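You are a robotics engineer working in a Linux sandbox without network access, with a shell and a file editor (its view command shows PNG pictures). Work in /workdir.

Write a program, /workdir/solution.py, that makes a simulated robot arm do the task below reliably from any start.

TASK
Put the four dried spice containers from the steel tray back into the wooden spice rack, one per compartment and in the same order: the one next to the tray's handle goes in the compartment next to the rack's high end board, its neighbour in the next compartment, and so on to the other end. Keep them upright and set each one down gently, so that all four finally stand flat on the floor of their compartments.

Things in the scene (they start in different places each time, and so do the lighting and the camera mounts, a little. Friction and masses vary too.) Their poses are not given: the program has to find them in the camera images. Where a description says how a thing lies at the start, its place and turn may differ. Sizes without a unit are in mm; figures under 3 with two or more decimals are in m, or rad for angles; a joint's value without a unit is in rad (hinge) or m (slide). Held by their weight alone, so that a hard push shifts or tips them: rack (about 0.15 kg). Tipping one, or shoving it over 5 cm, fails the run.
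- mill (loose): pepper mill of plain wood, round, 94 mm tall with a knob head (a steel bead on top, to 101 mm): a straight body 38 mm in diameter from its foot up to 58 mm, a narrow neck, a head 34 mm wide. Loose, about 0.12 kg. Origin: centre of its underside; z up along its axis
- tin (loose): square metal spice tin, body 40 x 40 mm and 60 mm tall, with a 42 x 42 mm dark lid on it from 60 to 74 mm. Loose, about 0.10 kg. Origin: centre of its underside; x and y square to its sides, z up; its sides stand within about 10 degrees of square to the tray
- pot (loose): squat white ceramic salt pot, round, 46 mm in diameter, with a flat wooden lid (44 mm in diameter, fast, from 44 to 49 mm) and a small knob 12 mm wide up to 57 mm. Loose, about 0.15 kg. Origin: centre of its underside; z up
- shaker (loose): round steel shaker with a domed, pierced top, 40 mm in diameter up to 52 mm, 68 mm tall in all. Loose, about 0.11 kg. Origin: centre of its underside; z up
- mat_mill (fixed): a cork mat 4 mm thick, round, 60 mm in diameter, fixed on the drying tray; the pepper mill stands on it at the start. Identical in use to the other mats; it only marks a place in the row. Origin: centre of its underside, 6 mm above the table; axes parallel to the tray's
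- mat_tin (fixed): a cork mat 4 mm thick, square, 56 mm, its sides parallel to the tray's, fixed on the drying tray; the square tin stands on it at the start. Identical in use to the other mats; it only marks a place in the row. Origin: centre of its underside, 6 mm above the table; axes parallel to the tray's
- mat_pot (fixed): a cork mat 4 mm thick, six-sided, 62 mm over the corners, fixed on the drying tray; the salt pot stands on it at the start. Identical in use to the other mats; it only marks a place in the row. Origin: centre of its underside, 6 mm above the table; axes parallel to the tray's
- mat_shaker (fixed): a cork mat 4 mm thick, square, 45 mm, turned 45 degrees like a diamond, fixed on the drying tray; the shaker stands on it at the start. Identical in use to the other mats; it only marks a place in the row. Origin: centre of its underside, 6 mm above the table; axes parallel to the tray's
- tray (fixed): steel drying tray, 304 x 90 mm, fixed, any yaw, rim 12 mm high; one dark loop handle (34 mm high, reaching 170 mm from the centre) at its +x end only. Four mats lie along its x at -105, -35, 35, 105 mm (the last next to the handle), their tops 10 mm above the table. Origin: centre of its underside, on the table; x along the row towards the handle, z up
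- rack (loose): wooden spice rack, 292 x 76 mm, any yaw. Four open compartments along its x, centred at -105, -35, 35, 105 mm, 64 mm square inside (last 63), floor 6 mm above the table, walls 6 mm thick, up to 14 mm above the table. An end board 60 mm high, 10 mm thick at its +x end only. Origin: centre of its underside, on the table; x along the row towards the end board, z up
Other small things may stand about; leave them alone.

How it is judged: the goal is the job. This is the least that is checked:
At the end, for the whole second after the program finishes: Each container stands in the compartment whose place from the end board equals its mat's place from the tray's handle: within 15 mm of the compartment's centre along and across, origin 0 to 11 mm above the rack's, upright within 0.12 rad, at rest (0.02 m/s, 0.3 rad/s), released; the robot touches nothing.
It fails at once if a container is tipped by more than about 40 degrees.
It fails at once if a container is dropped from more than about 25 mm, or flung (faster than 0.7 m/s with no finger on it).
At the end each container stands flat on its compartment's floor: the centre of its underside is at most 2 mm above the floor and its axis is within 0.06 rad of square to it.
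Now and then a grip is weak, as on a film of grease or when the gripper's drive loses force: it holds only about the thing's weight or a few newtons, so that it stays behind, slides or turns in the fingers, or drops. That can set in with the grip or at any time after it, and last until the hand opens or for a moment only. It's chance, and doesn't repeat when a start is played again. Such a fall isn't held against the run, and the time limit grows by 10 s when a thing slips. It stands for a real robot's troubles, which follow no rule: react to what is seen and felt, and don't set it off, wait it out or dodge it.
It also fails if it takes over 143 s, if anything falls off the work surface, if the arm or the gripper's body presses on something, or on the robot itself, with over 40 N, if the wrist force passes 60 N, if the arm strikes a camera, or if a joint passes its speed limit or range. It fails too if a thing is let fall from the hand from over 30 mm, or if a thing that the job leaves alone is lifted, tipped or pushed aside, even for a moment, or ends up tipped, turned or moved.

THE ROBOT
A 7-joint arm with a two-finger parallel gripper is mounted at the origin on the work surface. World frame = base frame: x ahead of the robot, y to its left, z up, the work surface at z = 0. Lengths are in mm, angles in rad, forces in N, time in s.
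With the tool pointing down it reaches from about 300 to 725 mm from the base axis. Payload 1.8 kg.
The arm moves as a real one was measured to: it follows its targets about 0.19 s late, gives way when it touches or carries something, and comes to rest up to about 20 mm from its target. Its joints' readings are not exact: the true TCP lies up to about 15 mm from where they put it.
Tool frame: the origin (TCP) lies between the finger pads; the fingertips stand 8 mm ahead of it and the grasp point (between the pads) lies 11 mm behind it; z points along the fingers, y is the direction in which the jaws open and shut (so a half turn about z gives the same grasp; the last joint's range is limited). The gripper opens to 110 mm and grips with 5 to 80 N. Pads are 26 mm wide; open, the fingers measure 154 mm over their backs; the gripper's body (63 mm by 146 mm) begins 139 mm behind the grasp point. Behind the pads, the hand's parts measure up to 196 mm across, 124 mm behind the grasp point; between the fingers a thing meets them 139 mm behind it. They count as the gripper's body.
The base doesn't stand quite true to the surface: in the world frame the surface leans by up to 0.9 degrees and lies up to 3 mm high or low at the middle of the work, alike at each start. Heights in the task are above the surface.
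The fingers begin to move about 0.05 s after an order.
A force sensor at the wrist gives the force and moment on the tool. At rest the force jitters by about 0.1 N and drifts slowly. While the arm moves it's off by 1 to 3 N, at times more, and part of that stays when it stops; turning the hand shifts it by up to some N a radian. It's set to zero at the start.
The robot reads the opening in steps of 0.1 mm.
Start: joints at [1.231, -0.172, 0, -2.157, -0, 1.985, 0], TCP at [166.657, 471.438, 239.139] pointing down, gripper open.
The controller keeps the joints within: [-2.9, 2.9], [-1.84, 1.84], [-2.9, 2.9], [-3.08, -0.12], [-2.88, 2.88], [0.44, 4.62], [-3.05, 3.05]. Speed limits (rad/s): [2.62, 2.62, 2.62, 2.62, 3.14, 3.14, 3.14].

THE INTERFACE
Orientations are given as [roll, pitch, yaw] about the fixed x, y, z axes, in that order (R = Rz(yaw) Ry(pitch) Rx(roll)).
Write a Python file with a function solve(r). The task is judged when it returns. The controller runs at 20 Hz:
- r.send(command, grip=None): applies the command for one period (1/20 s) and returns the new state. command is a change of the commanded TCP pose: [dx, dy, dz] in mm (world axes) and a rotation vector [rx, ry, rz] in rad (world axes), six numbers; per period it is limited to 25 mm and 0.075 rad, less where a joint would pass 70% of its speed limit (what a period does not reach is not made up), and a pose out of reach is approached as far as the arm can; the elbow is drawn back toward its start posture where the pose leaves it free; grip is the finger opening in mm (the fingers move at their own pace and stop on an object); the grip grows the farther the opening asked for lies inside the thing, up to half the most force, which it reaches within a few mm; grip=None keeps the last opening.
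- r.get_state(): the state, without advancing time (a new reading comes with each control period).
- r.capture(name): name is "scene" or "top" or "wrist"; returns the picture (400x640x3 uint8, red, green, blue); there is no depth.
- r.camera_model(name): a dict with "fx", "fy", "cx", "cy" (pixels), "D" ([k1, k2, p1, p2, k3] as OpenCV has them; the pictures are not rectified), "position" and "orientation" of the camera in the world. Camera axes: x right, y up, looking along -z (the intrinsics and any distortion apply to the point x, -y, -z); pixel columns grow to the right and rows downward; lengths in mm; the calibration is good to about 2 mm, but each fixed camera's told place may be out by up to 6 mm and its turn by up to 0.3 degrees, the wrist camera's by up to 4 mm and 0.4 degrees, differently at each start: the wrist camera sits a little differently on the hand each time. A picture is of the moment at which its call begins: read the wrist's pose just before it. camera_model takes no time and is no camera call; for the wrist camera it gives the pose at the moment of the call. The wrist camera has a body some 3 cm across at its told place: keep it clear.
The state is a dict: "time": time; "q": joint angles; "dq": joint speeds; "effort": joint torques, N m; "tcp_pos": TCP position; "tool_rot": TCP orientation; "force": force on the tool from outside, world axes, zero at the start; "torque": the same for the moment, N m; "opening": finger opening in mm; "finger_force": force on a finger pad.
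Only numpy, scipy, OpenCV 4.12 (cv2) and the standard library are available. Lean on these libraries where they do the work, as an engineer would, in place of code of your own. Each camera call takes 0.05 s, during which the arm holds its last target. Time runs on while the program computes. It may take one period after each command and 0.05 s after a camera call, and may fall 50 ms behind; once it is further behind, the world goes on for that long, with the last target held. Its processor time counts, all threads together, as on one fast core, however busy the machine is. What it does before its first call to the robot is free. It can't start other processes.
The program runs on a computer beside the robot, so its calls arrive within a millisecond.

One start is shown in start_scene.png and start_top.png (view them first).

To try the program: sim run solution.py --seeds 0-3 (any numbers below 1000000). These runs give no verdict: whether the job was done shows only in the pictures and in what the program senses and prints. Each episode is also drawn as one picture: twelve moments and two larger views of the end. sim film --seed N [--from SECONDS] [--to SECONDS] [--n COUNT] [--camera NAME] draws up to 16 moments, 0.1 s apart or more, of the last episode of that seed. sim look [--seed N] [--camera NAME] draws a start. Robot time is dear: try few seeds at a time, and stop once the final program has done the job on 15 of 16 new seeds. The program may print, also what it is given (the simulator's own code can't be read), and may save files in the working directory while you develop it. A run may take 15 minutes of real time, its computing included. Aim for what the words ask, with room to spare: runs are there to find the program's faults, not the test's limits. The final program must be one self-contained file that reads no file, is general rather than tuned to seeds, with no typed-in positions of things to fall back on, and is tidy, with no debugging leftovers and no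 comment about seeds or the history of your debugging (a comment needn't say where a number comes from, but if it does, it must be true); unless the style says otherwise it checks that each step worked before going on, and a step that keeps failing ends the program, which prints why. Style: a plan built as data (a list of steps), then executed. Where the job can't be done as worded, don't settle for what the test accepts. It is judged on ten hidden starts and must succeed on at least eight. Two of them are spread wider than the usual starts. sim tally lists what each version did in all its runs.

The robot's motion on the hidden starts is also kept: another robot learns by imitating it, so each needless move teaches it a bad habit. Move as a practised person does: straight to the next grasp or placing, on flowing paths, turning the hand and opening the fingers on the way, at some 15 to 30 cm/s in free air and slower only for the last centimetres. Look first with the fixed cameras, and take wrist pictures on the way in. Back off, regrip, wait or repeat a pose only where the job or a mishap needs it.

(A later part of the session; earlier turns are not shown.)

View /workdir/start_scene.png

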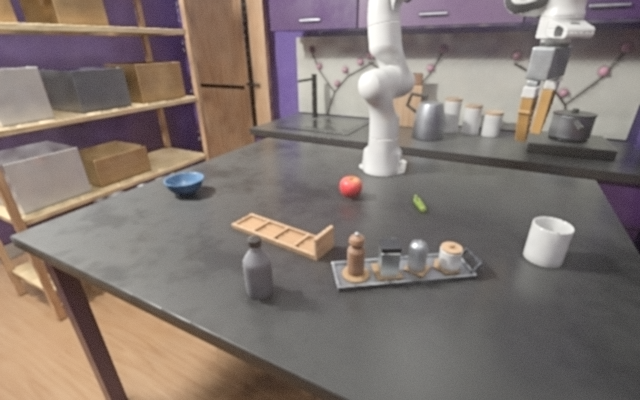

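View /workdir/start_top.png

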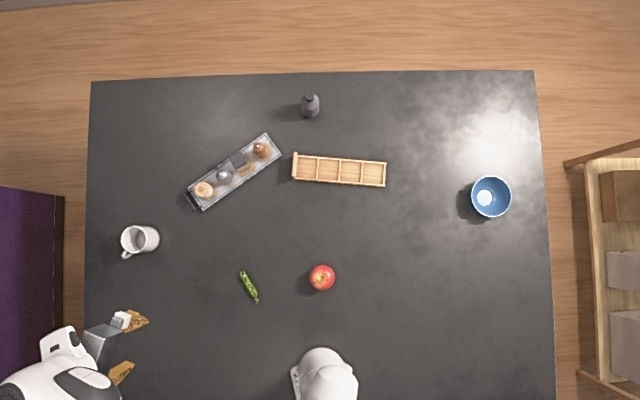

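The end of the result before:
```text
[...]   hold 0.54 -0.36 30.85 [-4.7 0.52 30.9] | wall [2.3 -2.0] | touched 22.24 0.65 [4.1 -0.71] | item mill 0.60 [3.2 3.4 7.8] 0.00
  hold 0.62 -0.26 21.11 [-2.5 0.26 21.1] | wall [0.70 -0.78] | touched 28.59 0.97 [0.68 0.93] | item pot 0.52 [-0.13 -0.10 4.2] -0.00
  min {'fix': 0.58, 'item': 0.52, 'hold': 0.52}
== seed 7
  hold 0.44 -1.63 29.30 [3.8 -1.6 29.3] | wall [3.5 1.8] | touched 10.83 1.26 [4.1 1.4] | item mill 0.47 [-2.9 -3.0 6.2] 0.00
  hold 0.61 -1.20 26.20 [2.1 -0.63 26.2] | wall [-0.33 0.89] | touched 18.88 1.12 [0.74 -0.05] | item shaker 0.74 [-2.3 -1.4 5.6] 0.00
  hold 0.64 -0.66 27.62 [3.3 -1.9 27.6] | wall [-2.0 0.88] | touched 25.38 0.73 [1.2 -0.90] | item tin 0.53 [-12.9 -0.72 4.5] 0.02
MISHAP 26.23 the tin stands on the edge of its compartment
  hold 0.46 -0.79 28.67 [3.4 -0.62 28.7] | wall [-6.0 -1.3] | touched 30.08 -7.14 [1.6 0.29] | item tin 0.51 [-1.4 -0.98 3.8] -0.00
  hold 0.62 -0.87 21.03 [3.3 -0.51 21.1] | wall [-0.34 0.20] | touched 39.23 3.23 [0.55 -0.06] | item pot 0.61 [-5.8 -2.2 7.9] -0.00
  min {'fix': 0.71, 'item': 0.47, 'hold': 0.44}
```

```bash
cd /workdir; cat > dev/ts.py <<'E'
from dyn import *
n=sys.argv[1]; t0,t1=map(float,sys.argv[2:4])
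for s,ref,at,off,cmd in get(n):
    if t0<=s['time']<=t1: print('%.2f'%s['time'],'ref',ref[:3].round(1),'at-ref',(at-ref)[:3].round(1),((at-ref)[3:]*57).round(1),'off',off[:3].round(1),'dq',s['dq'].round(2),'F %.1f'%s['force'][2],'%.1f %.0f'%(s['opening'],s['finger_force']))
E
python3 dev/ts.py 4 5.9 7.6; sed -n '/gripped 2[12]/,/touched 30/p' data/run7.txt | grep -v down; python3 dev/show.py 7 21 31
```

View /workdir/pics/a.png

```text
5.92 ref [465.1 -74.9  96.2] at-ref [-8.4 49.9  1.8] [ 0.2  0.5 -4.4] off [ 0.9  0.3 -6.1] dq [-0.34 -0.   -0.26  0.    0.    0.05 -1.01] F -2.4 35.2 40
5.97 ref [465.8 -87.5  96.2] at-ref [-9.1 49.4  1.8] [ 0.3  0.4 -4.3] off [-0.4  0.5 -5.9] dq [-0.34  0.   -0.25  0.   -0.    0.06 -1.  ] F -2.2 35.2 40
6.03 ref [466.4 -99.7  96.2] at-ref [-10.   48.7   1.9] [ 0.4  0.2 -4.1] off [-1.9  0.8 -5.6] dq [-0.34  0.   -0.24  0.01 -0.    0.06 -0.98] F -1.6 35.2 40
6.08 ref [ 467.  -111.5   96.2] at-ref [-10.8  47.8   2.2] [ 0.4  0.  -3.9] off [-3.5  1.3 -5.2] dq [-0.33  0.02 -0.22  0.04 -0.    0.04 -0.96] F -1.5 35.2 40
6.12 ref [ 467.6 -122.7   96.2] at-ref [-11.4  46.6   2.8] [ 0.4 -0.1 -3.7] off [-5.1  1.8 -4.6] dq [-0.33  0.05 -0.2   0.09 -0.    0.02 -0.93] F -2.7 35.2 40
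6.17 ref [ 468.1 -133.3   96.2] at-ref [-11.7  44.9   3.4] [ 0.4 -0.3 -3.5] off [-6.7  2.3 -3.9] dq [-0.32  0.09 -0.18  0.14  0.    0.   -0.9 ] F -2.9 35.2 40
6.22 ref [ 468.9 -147.9   95.6] at-ref [-11.7  47.3   4.7] [ 0.3 -0.4 -3.6] off [-8.   2.7 -3. ] dq [-0.32  0.15 -0.15  0.19  0.    0.   -0.86] F -1.4 35.2 40
6.33 ref [ 474.  -164.3   92.9] at-ref [-13.8  39.9   8.3] [-0.  -0.6 -3. ] off [-10.    3.3  -1.2] dq [-0.3   0.25 -0.13  0.27  0.1  -0.   -0.82] F -1.9 35.2 40
6.38 ref [ 477.4 -174.2   89.9] at-ref [-15.5  39.1  11.2] [-0.1 -0.6 -3.1] off [-10.6   3.5  -0.5] dq [-0.26  0.28 -0.1   0.27  0.14  0.   -0.77] F -1.7 35.2 40
6.42 ref [ 479.8 -182.4   86.3] at-ref [-15.6  37.8  14.2] [-0.1 -0.7 -3. ] off [-11.    4.    0.1] dq [-0.26  0.36 -0.09  0.34  0.28 -0.   -0.89] F -2.9 35.2 40
6.47 ref [ 481.5 -189.2   82.1] at-ref [-14.2  35.5  17. ] [ 0.  -0.7 -2.7] off [-11.3   4.8   0.7] dq [-0.29  0.44 -0.05  0.39  0.34  0.   -0.9 ] F -1.8 35.2 40
6.53 ref [ 482.8 -194.7   77.8] at-ref [-12.   31.9  19.3] [ 0.1 -0.6 -2.3] off [-11.6   5.8   1.4] dq [-0.31  0.5  -0.    0.41  0.34  0.01 -0.85] F -1.2 35.2 40
6.58 ref [ 483.6 -198.8   73.3] at-ref [-9.5 27.  20.7] [ 0.2 -0.6 -1.9] off [-11.8   6.5   1.9] dq [-0.29  0.54  0.    0.4   0.32  0.04 -0.76] F -1.5 35.2 40
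6.62 ref [ 484.2 -201.6   69.1] at-ref [-7.1 21.1 20.8] [ 0.1 -0.4 -1.5] off [-12.1   6.9   2.3] dq [-0.26  0.54  0.    0.36  0.28  0.08 -0.66] F -1.0 35.2 40
6.67 ref [ 484.5 -203.    65.5] at-ref [-5.  14.2 19.4] [-0.  -0.2 -1.1] off [-12.5   6.9   2.4] dq [-0.25  0.53  0.02  0.31  0.23  0.12 -0.55] F -0.9 35.2 40
6.78 ref [ 483.4 -204.    61.2] at-ref [-0.9  2.3 12.2] [-0.3  0.2 -0.4] off [-13.2   6.2   1.8] dq [-0.22  0.44  0.1   0.2   0.15  0.13 -0.32] F -3.2 35.2 40
6.83 ref [ 482.7 -204.4   56.1] at-ref [ 0.5 -1.2 11.7] [-0.4  0.5 -0.1] off [-13.6   5.7   1.1] dq [-0.17  0.37  0.1   0.15  0.12  0.12 -0.22] F -2.0 35.2 40
6.92 ref [ 482.1 -204.6   51.6] at-ref [ 2.2 -4.2  6.2] [-0.5  0.8  0.2] off [-13.7   5.1  -0.8] dq [-0.14  0.23  0.15  0.04  0.11  0.14 -0.14] F -1.3 35.2 40
6.97 ref [ 481.7 -204.7   49.5] at-ref [ 2.8 -4.1  4.3] [-0.5  0.9  0.4] off [-13.4   5.   -1.8] dq [-0.11  0.17  0.13  0.01  0.09  0.13 -0.1 ] F -1.9 35.2 40
7.03 ref [ 481.5 -204.8   47.9] at-ref [ 3.5 -3.5  2.8] [-0.4  0.9  0.5] off [-12.9   5.   -2.5] dq [-0.12  0.12  0.14 -0.    0.1   0.11 -0.09] F -1.8 35.2 40
7.08 ref [ 481.3 -204.8   46.3] at-ref [ 4.4 -2.8  2.1] [-0.3  0.9  0.6] off [-12.1   5.   -3. ] dq [-0.13  0.08  0.15  0.    0.07  0.1  -0.06] F -2.0 35.2 40
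7.12 ref [ 481.2 -204.8   44.7] at-ref [ 5.2 -2.4  2.1] [-0.3  0.8  0.6] off [-11.2   4.7  -3.2] dq [-0.14  0.05  0.15  0.    0.04  0.08 -0.03] F -2.6 35.2 40
7.17 ref [ 481.1 -204.8   43.3] at-ref [ 5.9 -2.3  2.7] [-0.2  0.7  0.6] off [-10.1   4.3  -3.2] dq [-0.14  0.02  0.14 -0.    0.02  0.06 -0.01] F -1.7 35.2 40
7.22 ref [ 481.1 -204.9   42. ] at-ref [ 6.5 -2.4  3.6] [-0.2  0.6  0.5] off [-8.9  3.8 -2.9] dq [-0.15 -0.    0.14 -0.02  0.01  0.07 -0.  ] F -1.6 35.2 40
7.28 ref [ 481.1 -204.9   40.9] at-ref [ 6.8 -2.8  4.3] [-0.2  0.4  0.5] off [-7.8  3.1 -2.6] dq [-0.15 -0.    0.13 -0.03  0.    0.08 -0.  ] F -1.0 35.2 40
7.33 ref [ 481.1 -204.9   40. ] at-ref [ 6.8 -3.2  4.5] [-0.2  0.3  0.4] off [-6.8  2.4 -2.4] dq [-0.15 -0.    0.13 -0.05  0.    0.09 -0.  ] F -0.9 35.2 40
7.38 ref [ 481.  -204.9   39.1] at-ref [ 6.3 -3.5  4.4] [-0.2  0.2  0.3] off [-6.   1.7 -2.3] dq [-0.15 -0.    0.13 -0.07  0.    0.1   0.  ] F -1.6 35.2 40
7.42 ref [ 481.  -204.9   38.3] at-ref [ 5.5 -3.7  3.9] [-0.1  0.2  0.3] off [-5.4  1.1 -2.4] dq [-0.14 -0.    0.13 -0.08  0.    0.1   0.  ] F -1.4 35.2 40
7.47 ref [ 481.  -204.9   37.3] at-ref [ 4.4 -3.5  3.4] [-0.1  0.2  0.2] off [-5.   0.6 -2.6] dq [-0.14 -0.01  0.13 -0.09  0.02  0.13  0.  ] F 5.4 35.2 40
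7.53 ref [ 481.  -204.9   41.7] at-ref [ 4.8 -3.1 -1. ] [-0.  -0.   0.2] off [-4.2  0.3 -2.3] dq [-0.12 -0.03  0.12 -0.03 -0.    0.05 -0.  ] F 2.0 35.2 40
7.58 ref [ 481.  -204.9   41.7] at-ref [ 4.8 -2.9 -1.2] [-0.  -0.1  0.2] off [-3.3 -0.1 -1.8] dq [-0.12 -0.01  0.12 -0.04 -0.    0.05  0.  ] F 0.5 43.9 0
  gripped 22.53 39.55 39.99 [0.73 0.55 -2.4 0.00 -0.00 -0.00]
  hold 0.64 -0.66 27.62 [3.3 -1.9 27.6]
arch 22.53 top 80.23 gate 60.17 cross 0.35 1.40 fall 1.34 0.59
  held tin 23.08 0.72 0.72 2.00 
  held tin 23.93 0.59 0.59 2.00 
  fix 23.93 0.82 [-3.6 -4.7 -1.5] -0.00 [-0.01 0.01] z 2.27
  held tin 24.28 0.53 0.53 2.00 
  fix 24.28 0.79 [1.5 2.1 0.20] 0.00 [-0.01 0.01] z 2.47
  held tin 24.53 0.53 0.53 2.00 
  fix 24.53 0.78 [-0.03 0.98 0.57] 0.00 [-0.01 0.01] z 3.05
  touched 25.38 0.73 [1.2 -0.90]
arch 25.53 top 115.05 gate 95.61 cross 0.53 2.42 fall 2.65 0.98
  fix 26.23 0.74 [-3.5 7.3 -0.19] -0.00 [-0.01 0.01] z 2.86
  item tin 0.53 [-12.9 -0.72 4.5] 0.02
MISHAP 26.23 the tin stands on the edge of its compartment
arch 26.23 top 112.19 gate 103.00 cross 0.00 0.31 fall 0.28 0.96
  fix 26.58 0.79 [5.0 -9.6 -0.13] -0.00 [-0.01 0.01] z 2.73
  item tin 0.50 [-3.7 -1.9 4.6] 0.02
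  fix 26.68 0.79 [0.19 0.01 -0.10] -0.00 [-0.01 0.01] z 2.62
  item tin 0.56 [-3.8 -0.63 4.6] 0.05
  at grasp 27.63 [-0.16 1.6 3.8 0.01 0.00 0.00]
  gripped 27.98 39.55 39.97 [0.72 1.1 -1.4 0.00 0.00 0.00]
  hold 0.46 -0.79 28.67 [3.4 -0.62 28.7]
arch 27.98 top 75.23 gate 59.82 cross 0.14 0.30 fall 0.53 0.55
  held tin 28.33 0.55 0.55 2.00 
  fix 28.33 0.79 [-2.3 2.8 -0.25] 0.00 [-0.01 0.01] z 2.38
  held tin 28.58 0.57 0.61 4.00 
  held tin 28.93 0.54 0.58 4.00 
  fix 28.93 0.80 [0.97 -1.1 0.16] -0.00 [-0.01 0.02] z 2.54
  touched 30.08 -7.14 [1.6 0.29]
```

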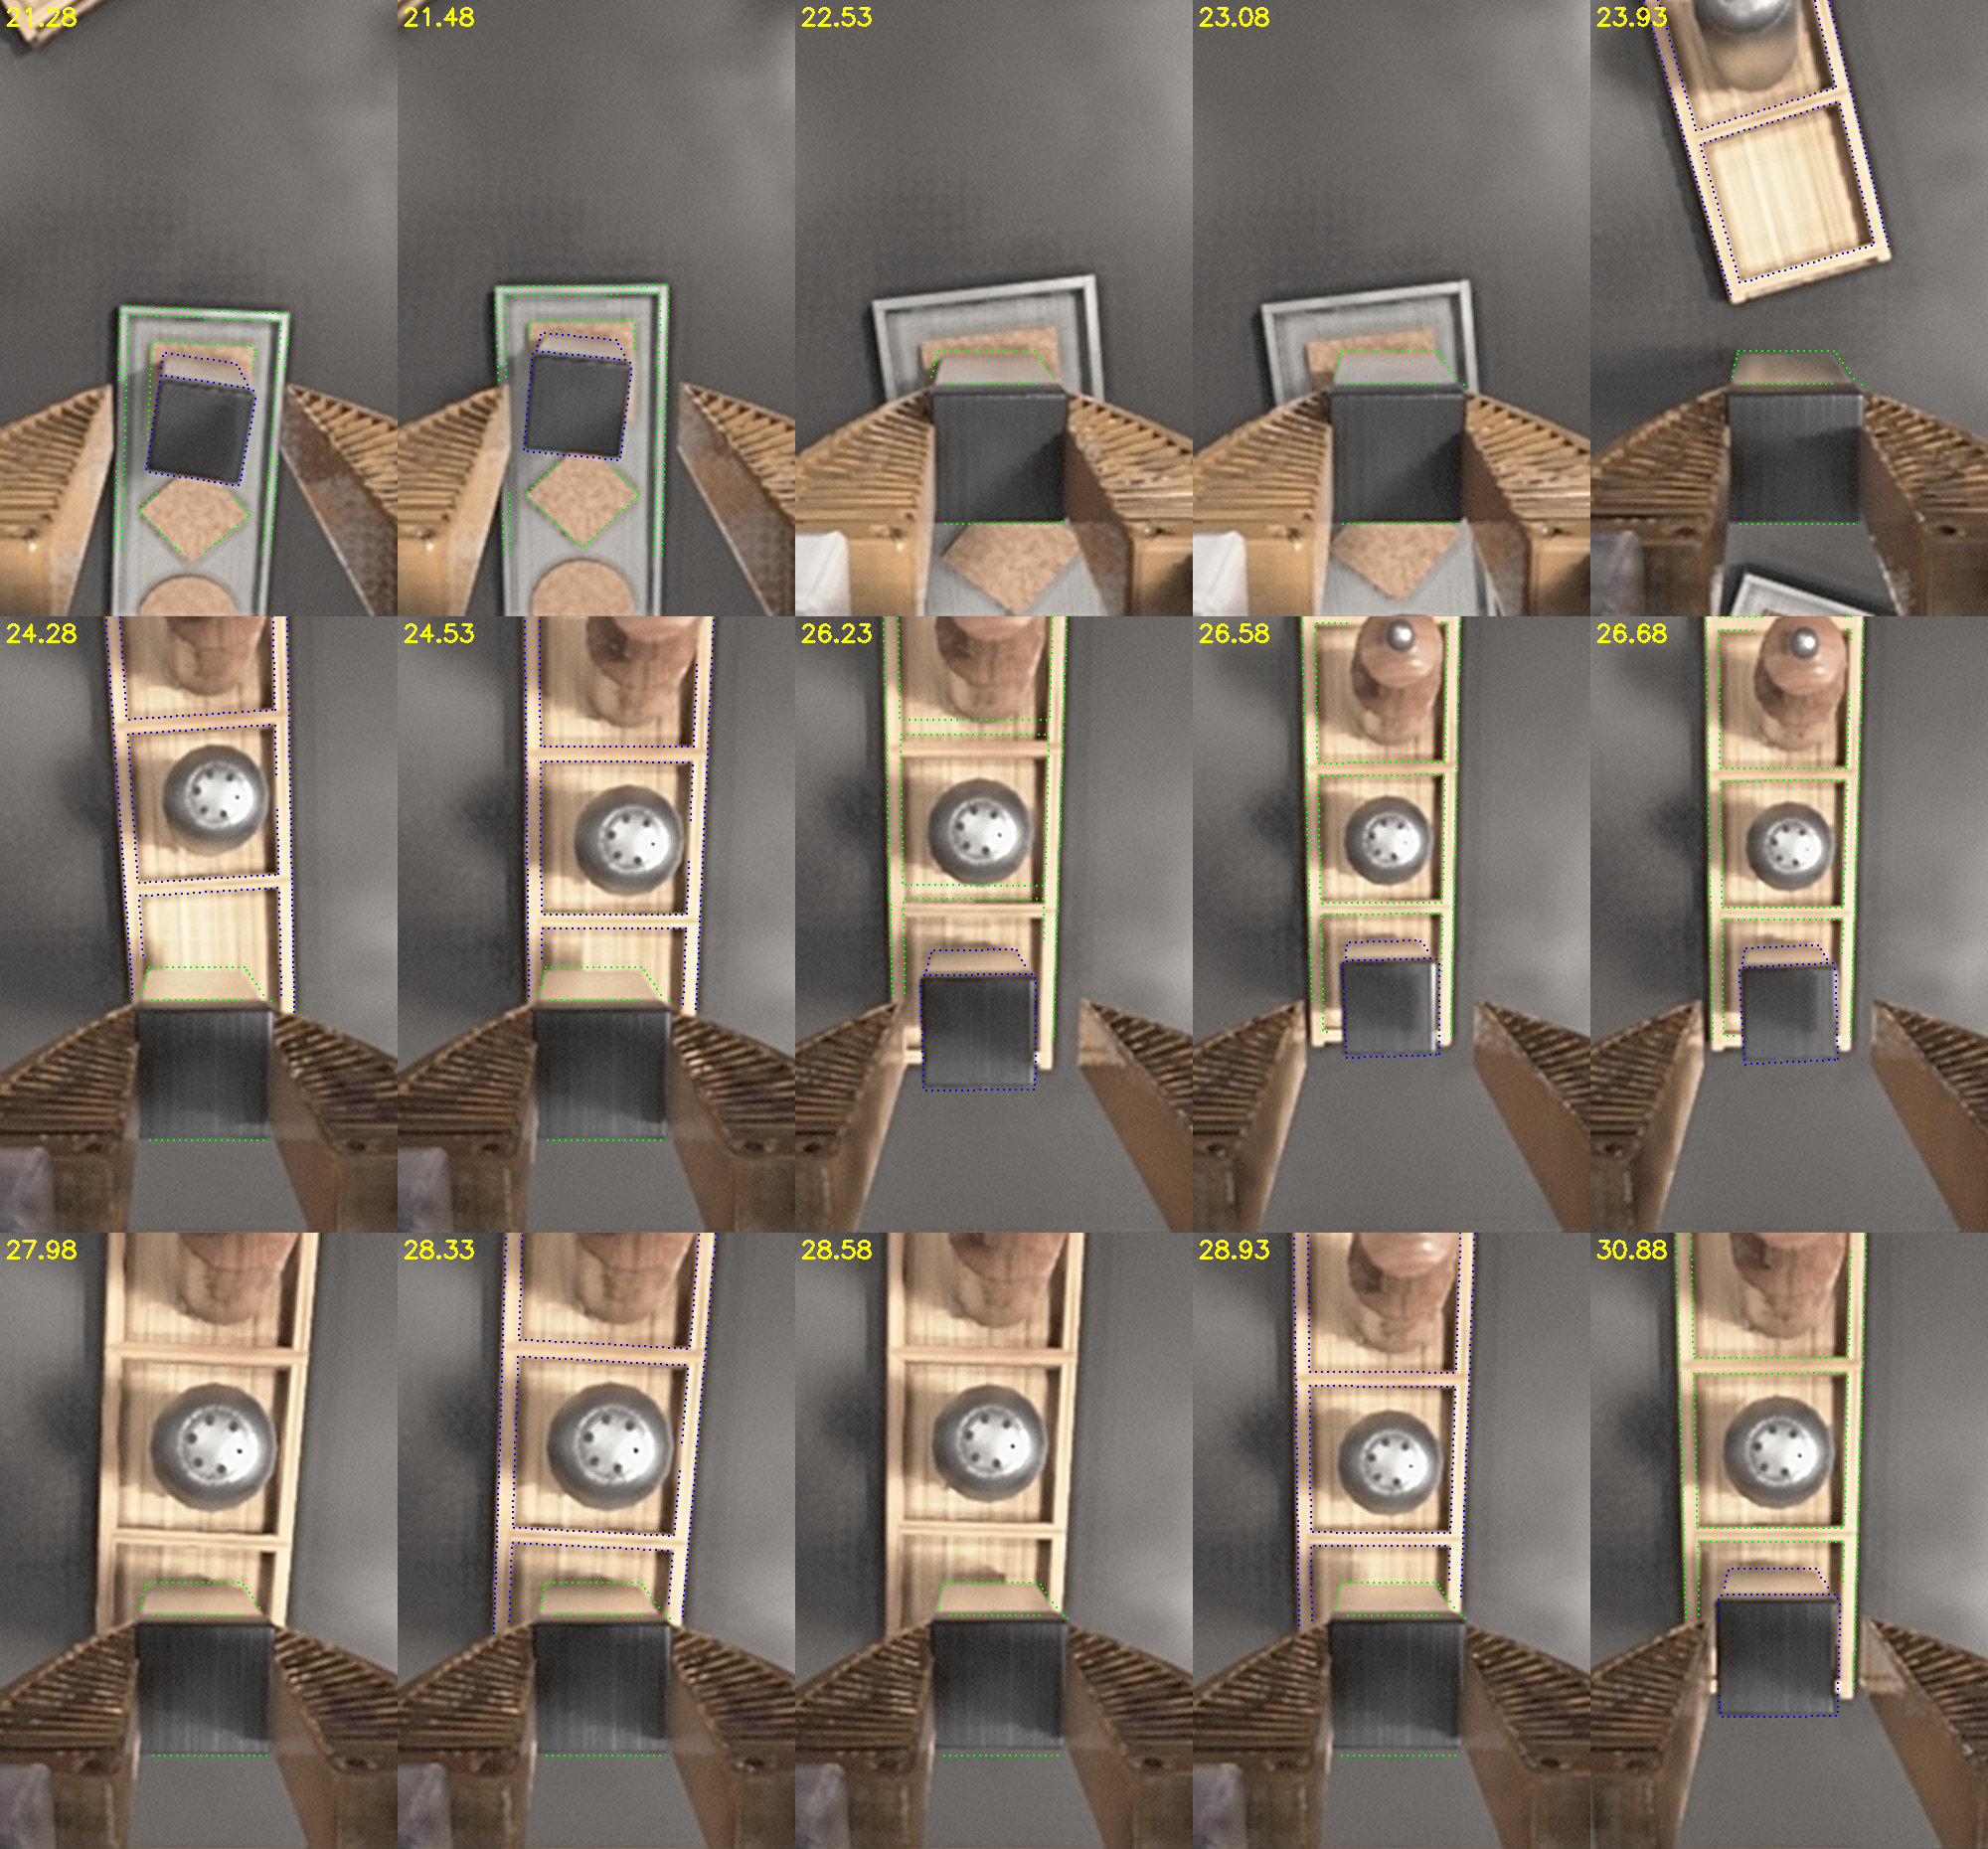

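```bash
cd /workdir; cat > dev/ff4.py <<'E'
from ff import *
def ser2(n):
    T=get(n); t=np.array([a[0]['time'] for a in T]); k=np.r_[0,np.cumsum(np.round(np.diff(t)/.05).astype(int))]; N=k[-1]+1
    I=lambda X: np.array([np.interp(np.arange(N),k,X[:,i]) for i in range(X.shape[1])]).T
    return I(np.array([a[0]['q'] for a in T])),I(np.array([a[0]['dq'] for a in T])),I(np.array([a[0]['effort'] for a in T]))
SS=[(series(n),ser2(n)) for n in sys.argv[1:]]
HP=lambda x: x-lfilter([.03],[1,-.97],x,axis=0)
LP=lambda x,tau: lfilter([.05/tau],[1,.05/tau-1],x,axis=0)
def run(name,fs,show=False):
  A=[];b=[]
  for (cmd,at,ref,J,ok,_),(q,dq,ef) in SS:
    s=np.zeros_like(dq)
    for i in range(1,len(dq)): s[i]=np.clip(s[i-1]+(q[i]-q[i-1])/.003,-1,1)
    F=fs(dq,s)
    A.append(HP(np.concatenate([J*f[:,None,:] for f in F],2))[ok]); b.append(HP(at-cmd[0]-G(cmd-cmd[0]))[ok])
  A=np.concatenate(A);b=np.concatenate(b); n=A.shape[2]
  M=(A*W[:,None]).reshape(-1,n); th=np.linalg.solve(M.T@M+np.eye(n)*1e2,M.T@(b*W).ravel())
  print(name,(b*W).std(0),((b-A@th)*W).std(0)); 
  if show: print(th.reshape(-1,7)*1000)
run('v s',lambda v,s:[v,s])
run('v s lp',lambda v,s:[v,s,LP(v,.2),LP(v,.6)],1)
run('v s lps',lambda v,s:[v,s,LP(s,.2),LP(s,.6)],1)
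run('all',lambda v,s:[v,s,LP(v,.2),LP(v,.6),LP(s,.2),LP(s,.6),np.gradient(v,axis=0)*20],1)
run('sat',lambda v,s:[v,s,np.tanh(v/.05),np.tanh(v/.2),np.tanh(LP(v,.3)/.05),np.gradient(v,axis=0)*20],1)
E
python3 dev/ff4.py 1 2 3 4 5 6 7
```

```text
v s [6.01 2.95 3.39 1.92 2.6  0.28] [3.1  1.69 2.67 1.24 1.57 0.23]
v s lp [6.01 2.95 3.39 1.92 2.6  0.28] [2.85 1.64 2.48 1.19 1.47 0.18]
[[   3.83  -55.3    31.67  -24.86    6.73  -38.94   65.27]
 [  -1.44   -1.14   -0.54   -2.09  -12.35   -6.11  -11.83]
 [  25.01   23.2   -17.3   -16.84   53.78  -29.69  -65.91]
 [ -13.04  -35.62   -9.38  -26.86 -104.59  -50.51   -9.69]]
v s lps [6.01 2.95 3.39 1.92 2.6  0.28] [3.08 1.68 2.66 1.24 1.56 0.22]
[[ 17.02 -52.3    9.19 -52.64  25.18 -77.6   -3.15]
 [ -4.04  -1.56  -1.71  -2.26 -11.27  -6.12 -12.14]
 [  4.58   1.19   0.18   0.78  -6.78  -2.08   5.39]
 [ -2.49  -1.31   0.92  -1.57   6.06  -0.51  -8.02]]
all [6.01 2.95 3.39 1.92 2.6  0.28] [2.47 1.47 2.33 1.12 1.39 0.18]
[[ -22.22   17.74    0.55   52.14   60.07   47.27   82.44]
 [  -3.01   -1.44   -1.52   -0.24   -9.23   -5.46  -11.09]
 [  65.03  -95.45   42.33 -122.75   16.2  -126.16  -89.14]
 [ -35.01   20.22  -55.9    -1.18 -147.08  -56.39   -4.64]
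 [   1.37    2.68   -1.16   -3.51   -9.66   -3.93   -1.42]
 [   2.11   -5.83    4.45    2.82   10.97    6.73    1.44]
 [   1.9    -8.58    1.11   -9.63  -12.09  -10.86   -2.82]]
sat [6.01 2.95 3.39 1.92 2.6  0.28] [2.79 1.53 2.53 1.09 1.4  0.18]
[[ 16.21 -73.45 -24.4  -67.97 -11.71 -74.54  -8.77]
 [ -1.12  -0.91   0.    -1.58  -7.82  -0.24  -8.44]
 [ -2.32  -2.02  -4.37  -2.88  -5.94 -12.91  -9.36]
 [  4.23  12.62  15.76  10.72  31.32  15.6   17.39]
 [ -0.87  -2.64  -1.82  -2.28 -16.4   -8.79  -7.15]
 [ -0.09  -3.04   1.46   0.1   -7.05  -0.65   7.29]]
```

```bash
cd /workdir; cat > dev/ff5.py <<'E'
from ff import *
SS=[series(n) for n in sys.argv[1:]]
def window(S):
    cmd,at,ref,J,ok,_=S; v=np.diff(ref,axis=0,prepend=ref[:1])/.05
    return ok&(v[:,2]<-5)&(v[:,2]>-45)&(np.hypot(v[:,0],v[:,1])<15)&(at[:,2]<55)
for al in (.2,.4,.6,1):
  for lead,tl in ((0,1),(2,.5),(3,.5),(4,.5),(4,.3),(6,.3)):
    def Sens(x):
        o=lfilter([0,al],[1,al-1],x,axis=0); d=lfilter([tl,-tl],[1,tl-1],o,axis=0); return x-G(o+lead*d)
    Wn=[window(S) for S in SS]
    b=np.concatenate([Sens(S[1]-S[0][0]-G(S[0]-S[0][0]))[w] for S,w in zip(SS,Wn)])
    o=''
    if lead in(0,3):
      A=np.concatenate([Sens(feats(S,.01,'ref')[:,:,:14])[w] for S,w in zip(SS,Wn)])
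      th=np.array([22,-45,10,-50,15,-65,0,-2.5,-3,0,-1.5,-12,-9,-15])/1000
      o=np.sqrt((((b-A@th)*W)**2).mean(0))
    print(al,lead,tl,len(b),np.sqrt(((b*W)**2).mean(0)),o)
E
python3 dev/ff5.py 4 5 6 7
```

```text
0.2 0 1 218 [3.64 1.64 1.92 0.78 1.63 0.35] [3.47 1.46 2.3  0.72 1.28 0.32]
0.2 2 0.5 218 [3.13 1.45 1.9  0.64 1.33 0.3 ] 
0.2 3 0.5 218 [2.98 1.44 1.97 0.58 1.21 0.28] [2.8  1.3  2.15 0.6  1.1  0.26]
0.2 4 0.5 218 [2.9  1.49 2.1  0.54 1.12 0.25] 
0.2 4 0.3 218 [3.26 1.7  2.27 0.58 1.24 0.28] 
0.2 6 0.3 218 [3.54 2.02 2.65 0.59 1.22 0.25] 
0.4 0 1 218 [3.13 1.49 1.99 0.62 1.29 0.29] [2.94 1.35 2.21 0.62 1.15 0.27]
0.4 2 0.5 218 [2.63 1.37 2.05 0.5  0.99 0.23] 
0.4 3 0.5 218 [2.53 1.41 2.2  0.47 0.92 0.2 ] [2.41 1.19 2.08 0.52 0.96 0.2 ]
0.4 4 0.5 218 [2.53 1.51 2.41 0.47 0.9  0.18] 
0.4 4 0.3 218 [2.94 1.77 2.61 0.52 1.05 0.2 ] 
0.4 6 0.3 218 [3.37 2.16 3.15 0.61 1.23 0.19] 
0.6 0 1 218 [2.86 1.4  1.95 0.56 1.14 0.26] [2.69 1.26 2.1  0.58 1.06 0.25]
0.6 2 0.5 218 [2.36 1.27 2.01 0.45 0.85 0.2 ] 
0.6 3 0.5 218 [2.27 1.32 2.18 0.43 0.8  0.17] [2.22 1.11 1.97 0.47 0.87 0.17]
0.6 4 0.5 218 [2.31 1.42 2.42 0.44 0.83 0.15] 
0.6 4 0.3 218 [2.71 1.68 2.62 0.5  0.97 0.17] 
0.6 6 0.3 218 [3.19 2.07 3.2  0.6  1.22 0.17] 
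1 0 1 218 [2.59 1.28 1.84 0.51 1.01 0.24] [2.45 1.15 1.94 0.53 0.96 0.22]
1 2 0.5 218 [2.08 1.14 1.88 0.4  0.73 0.17] 
1 3 0.5 218 [2.02 1.18 2.06 0.39 0.7  0.14] [2.01 1.01 1.82 0.43 0.77 0.15]
1 4 0.5 218 [2.1  1.29 2.31 0.41 0.76 0.13] 
1 4 0.3 218 [2.47 1.54 2.51 0.46 0.89 0.15] 
1 6 0.3 218 [3.01 1.92 3.1  0.58 1.18 0.16]
```

```bash
cd /workdir; cat > dev/t5.py <<'E'
import sys,pickle; sys.path.insert(0,'/workdir/dev')
from p1 import *
np.set_printoptions(precision=1,suppress=True,linewidth=170)
exec(open('dev/p2.py').read().split('class Arm')[0])
res={}
for n in sys.argv[1:]:
    L,_=pickle.load(open(f'/workdir/data/run{n}.pkl','rb')); tray=None; racks=[]
    for j,(k,a) in enumerate(L):
        if k=='pic': pic=a; 
        if k=='fit':
            parts=[Part(*q) for q in a[0]]; pose=Pose(*a[1]); b=np.unpackbits(a[2]).reshape(400,640)
            if len(parts)==6: tray=(parts,pose)
            elif len(parts)==8: racks.append((pic,parts,pose,b))
            elif L[j-1][0]=='pic' and pic[3]<48 and tray and np.linalg.norm(pic[2][0][:2]-tray[1].p[:2])<120 and pic[2][0][2]-tray[1].p[2]<45:
                v=View(pic[0],pic[1]); bb=v.mask([pose(q.corners) for q in parts],b,4)
                _,q=v.search(tray[0],tray[1],nudge_grid(6,1.5),bb,5,1.2); s,q=v.refine(tray[0],q,tray[1],(5,5,5,.004,.004,.02),bb)
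                print(n,'tray shift at grasp (tool frame)',(q.p-tray[1].p)@pic[2][1],'%.2f'%s)
    for pic,parts,pose,b in racks:
        v=View(pic[0],pic[1]); xs=np.arange(-12,12.1,1.); N=np.zeros((len(xs),6)); N[:,:3]=xs[:,None]*pose.R[:,0]
        for key,(ps,sp,bl) in {'b2':(parts,9,2),'b1':(parts,5,1),'any':([p._replace(contrast=ANY) if p.contrast==DARK else p for p in parts],5,1)}.items():
            sc=np.array([v.search(ps,pose,N[i:i+1],b,sp,bl)[0] for i in range(len(xs))])
            res.setdefault(key,[]).append((sc[abs(xs)<=1].max()-sc[abs(xs)>=4].max(),n,round(pic[4],2)))
for k,v in res.items(): print(k,len(v),[(round(float(a),3),n,t) for a,n,t in sorted(v)[:7]],np.median([a for a,_,_ in v]))
E
python3 dev/t5.py 4 5 6 7
```

```text
4 tray shift at grasp (tool frame) [-2.1 -3.9  1.1] 0.64
4 tray shift at grasp (tool frame) [-0.8 -3.1 -0.2] 0.71
4 tray shift at grasp (tool frame) [-1.  -2.3  0.1] 0.73
4 tray shift at grasp (tool frame) [-0.9 -2.6 -0.3] 0.79
5 tray shift at grasp (tool frame) [ 2.6 -0.  -0.2] 0.83
5 tray shift at grasp (tool frame) [2.8 0.4 0.9] 0.82
5 tray shift at grasp (tool frame) [ 3.4  0.1 -0.1] 0.80
5 tray shift at grasp (tool frame) [3.4 0.5 0.2] 0.80
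6 tray shift at grasp (tool frame) [-3.  -0.6  0.8] 0.74
6 tray shift at grasp (tool frame) [-2.3 -0.5  1.2] 0.75
6 tray shift at grasp (tool frame) [-4.  -0.6  0.9] 0.80
6 tray shift at grasp (tool frame) [-2.5 -0.5  0.9] 0.72
7 tray shift at grasp (tool frame) [5.4 0.2 1.3] 0.68
7 tray shift at grasp (tool frame) [ 3.2 -0.3  0.7] 0.67
7 tray shift at grasp (tool frame) [ 2.9 -0.7  0.4] 0.82
7 tray shift at grasp (tool frame) [ 2.8 -0.1  0.6] 0.80
b2 66 [(-0.018, '7', 26.23), (0.02, '7', 26.58), (0.026, '7', 24.53), (0.034, '7', 28.33), (0.038, '7', 24.28), (0.043, '7', 30.88), (0.047, '7', 26.68)] 0.14240578
b1 66 [(-0.04, '7', 26.23), (0.041, '7', 26.58), (0.048, '7', 24.28), (0.055, '7', 24.53), (0.055, '7', 30.88), (0.058, '7', 28.33), (0.063, '7', 26.68)] 0.15699849
any 66 [(-0.039, '7', 26.23), (-0.004, '5', 7.97), (0.008, '4', 30.52), (0.008, '5', 8.22), (0.017, '4', 23.43), (0.018, '6', 21.19), (0.021, '4', 21.88)] 0.04724124
```

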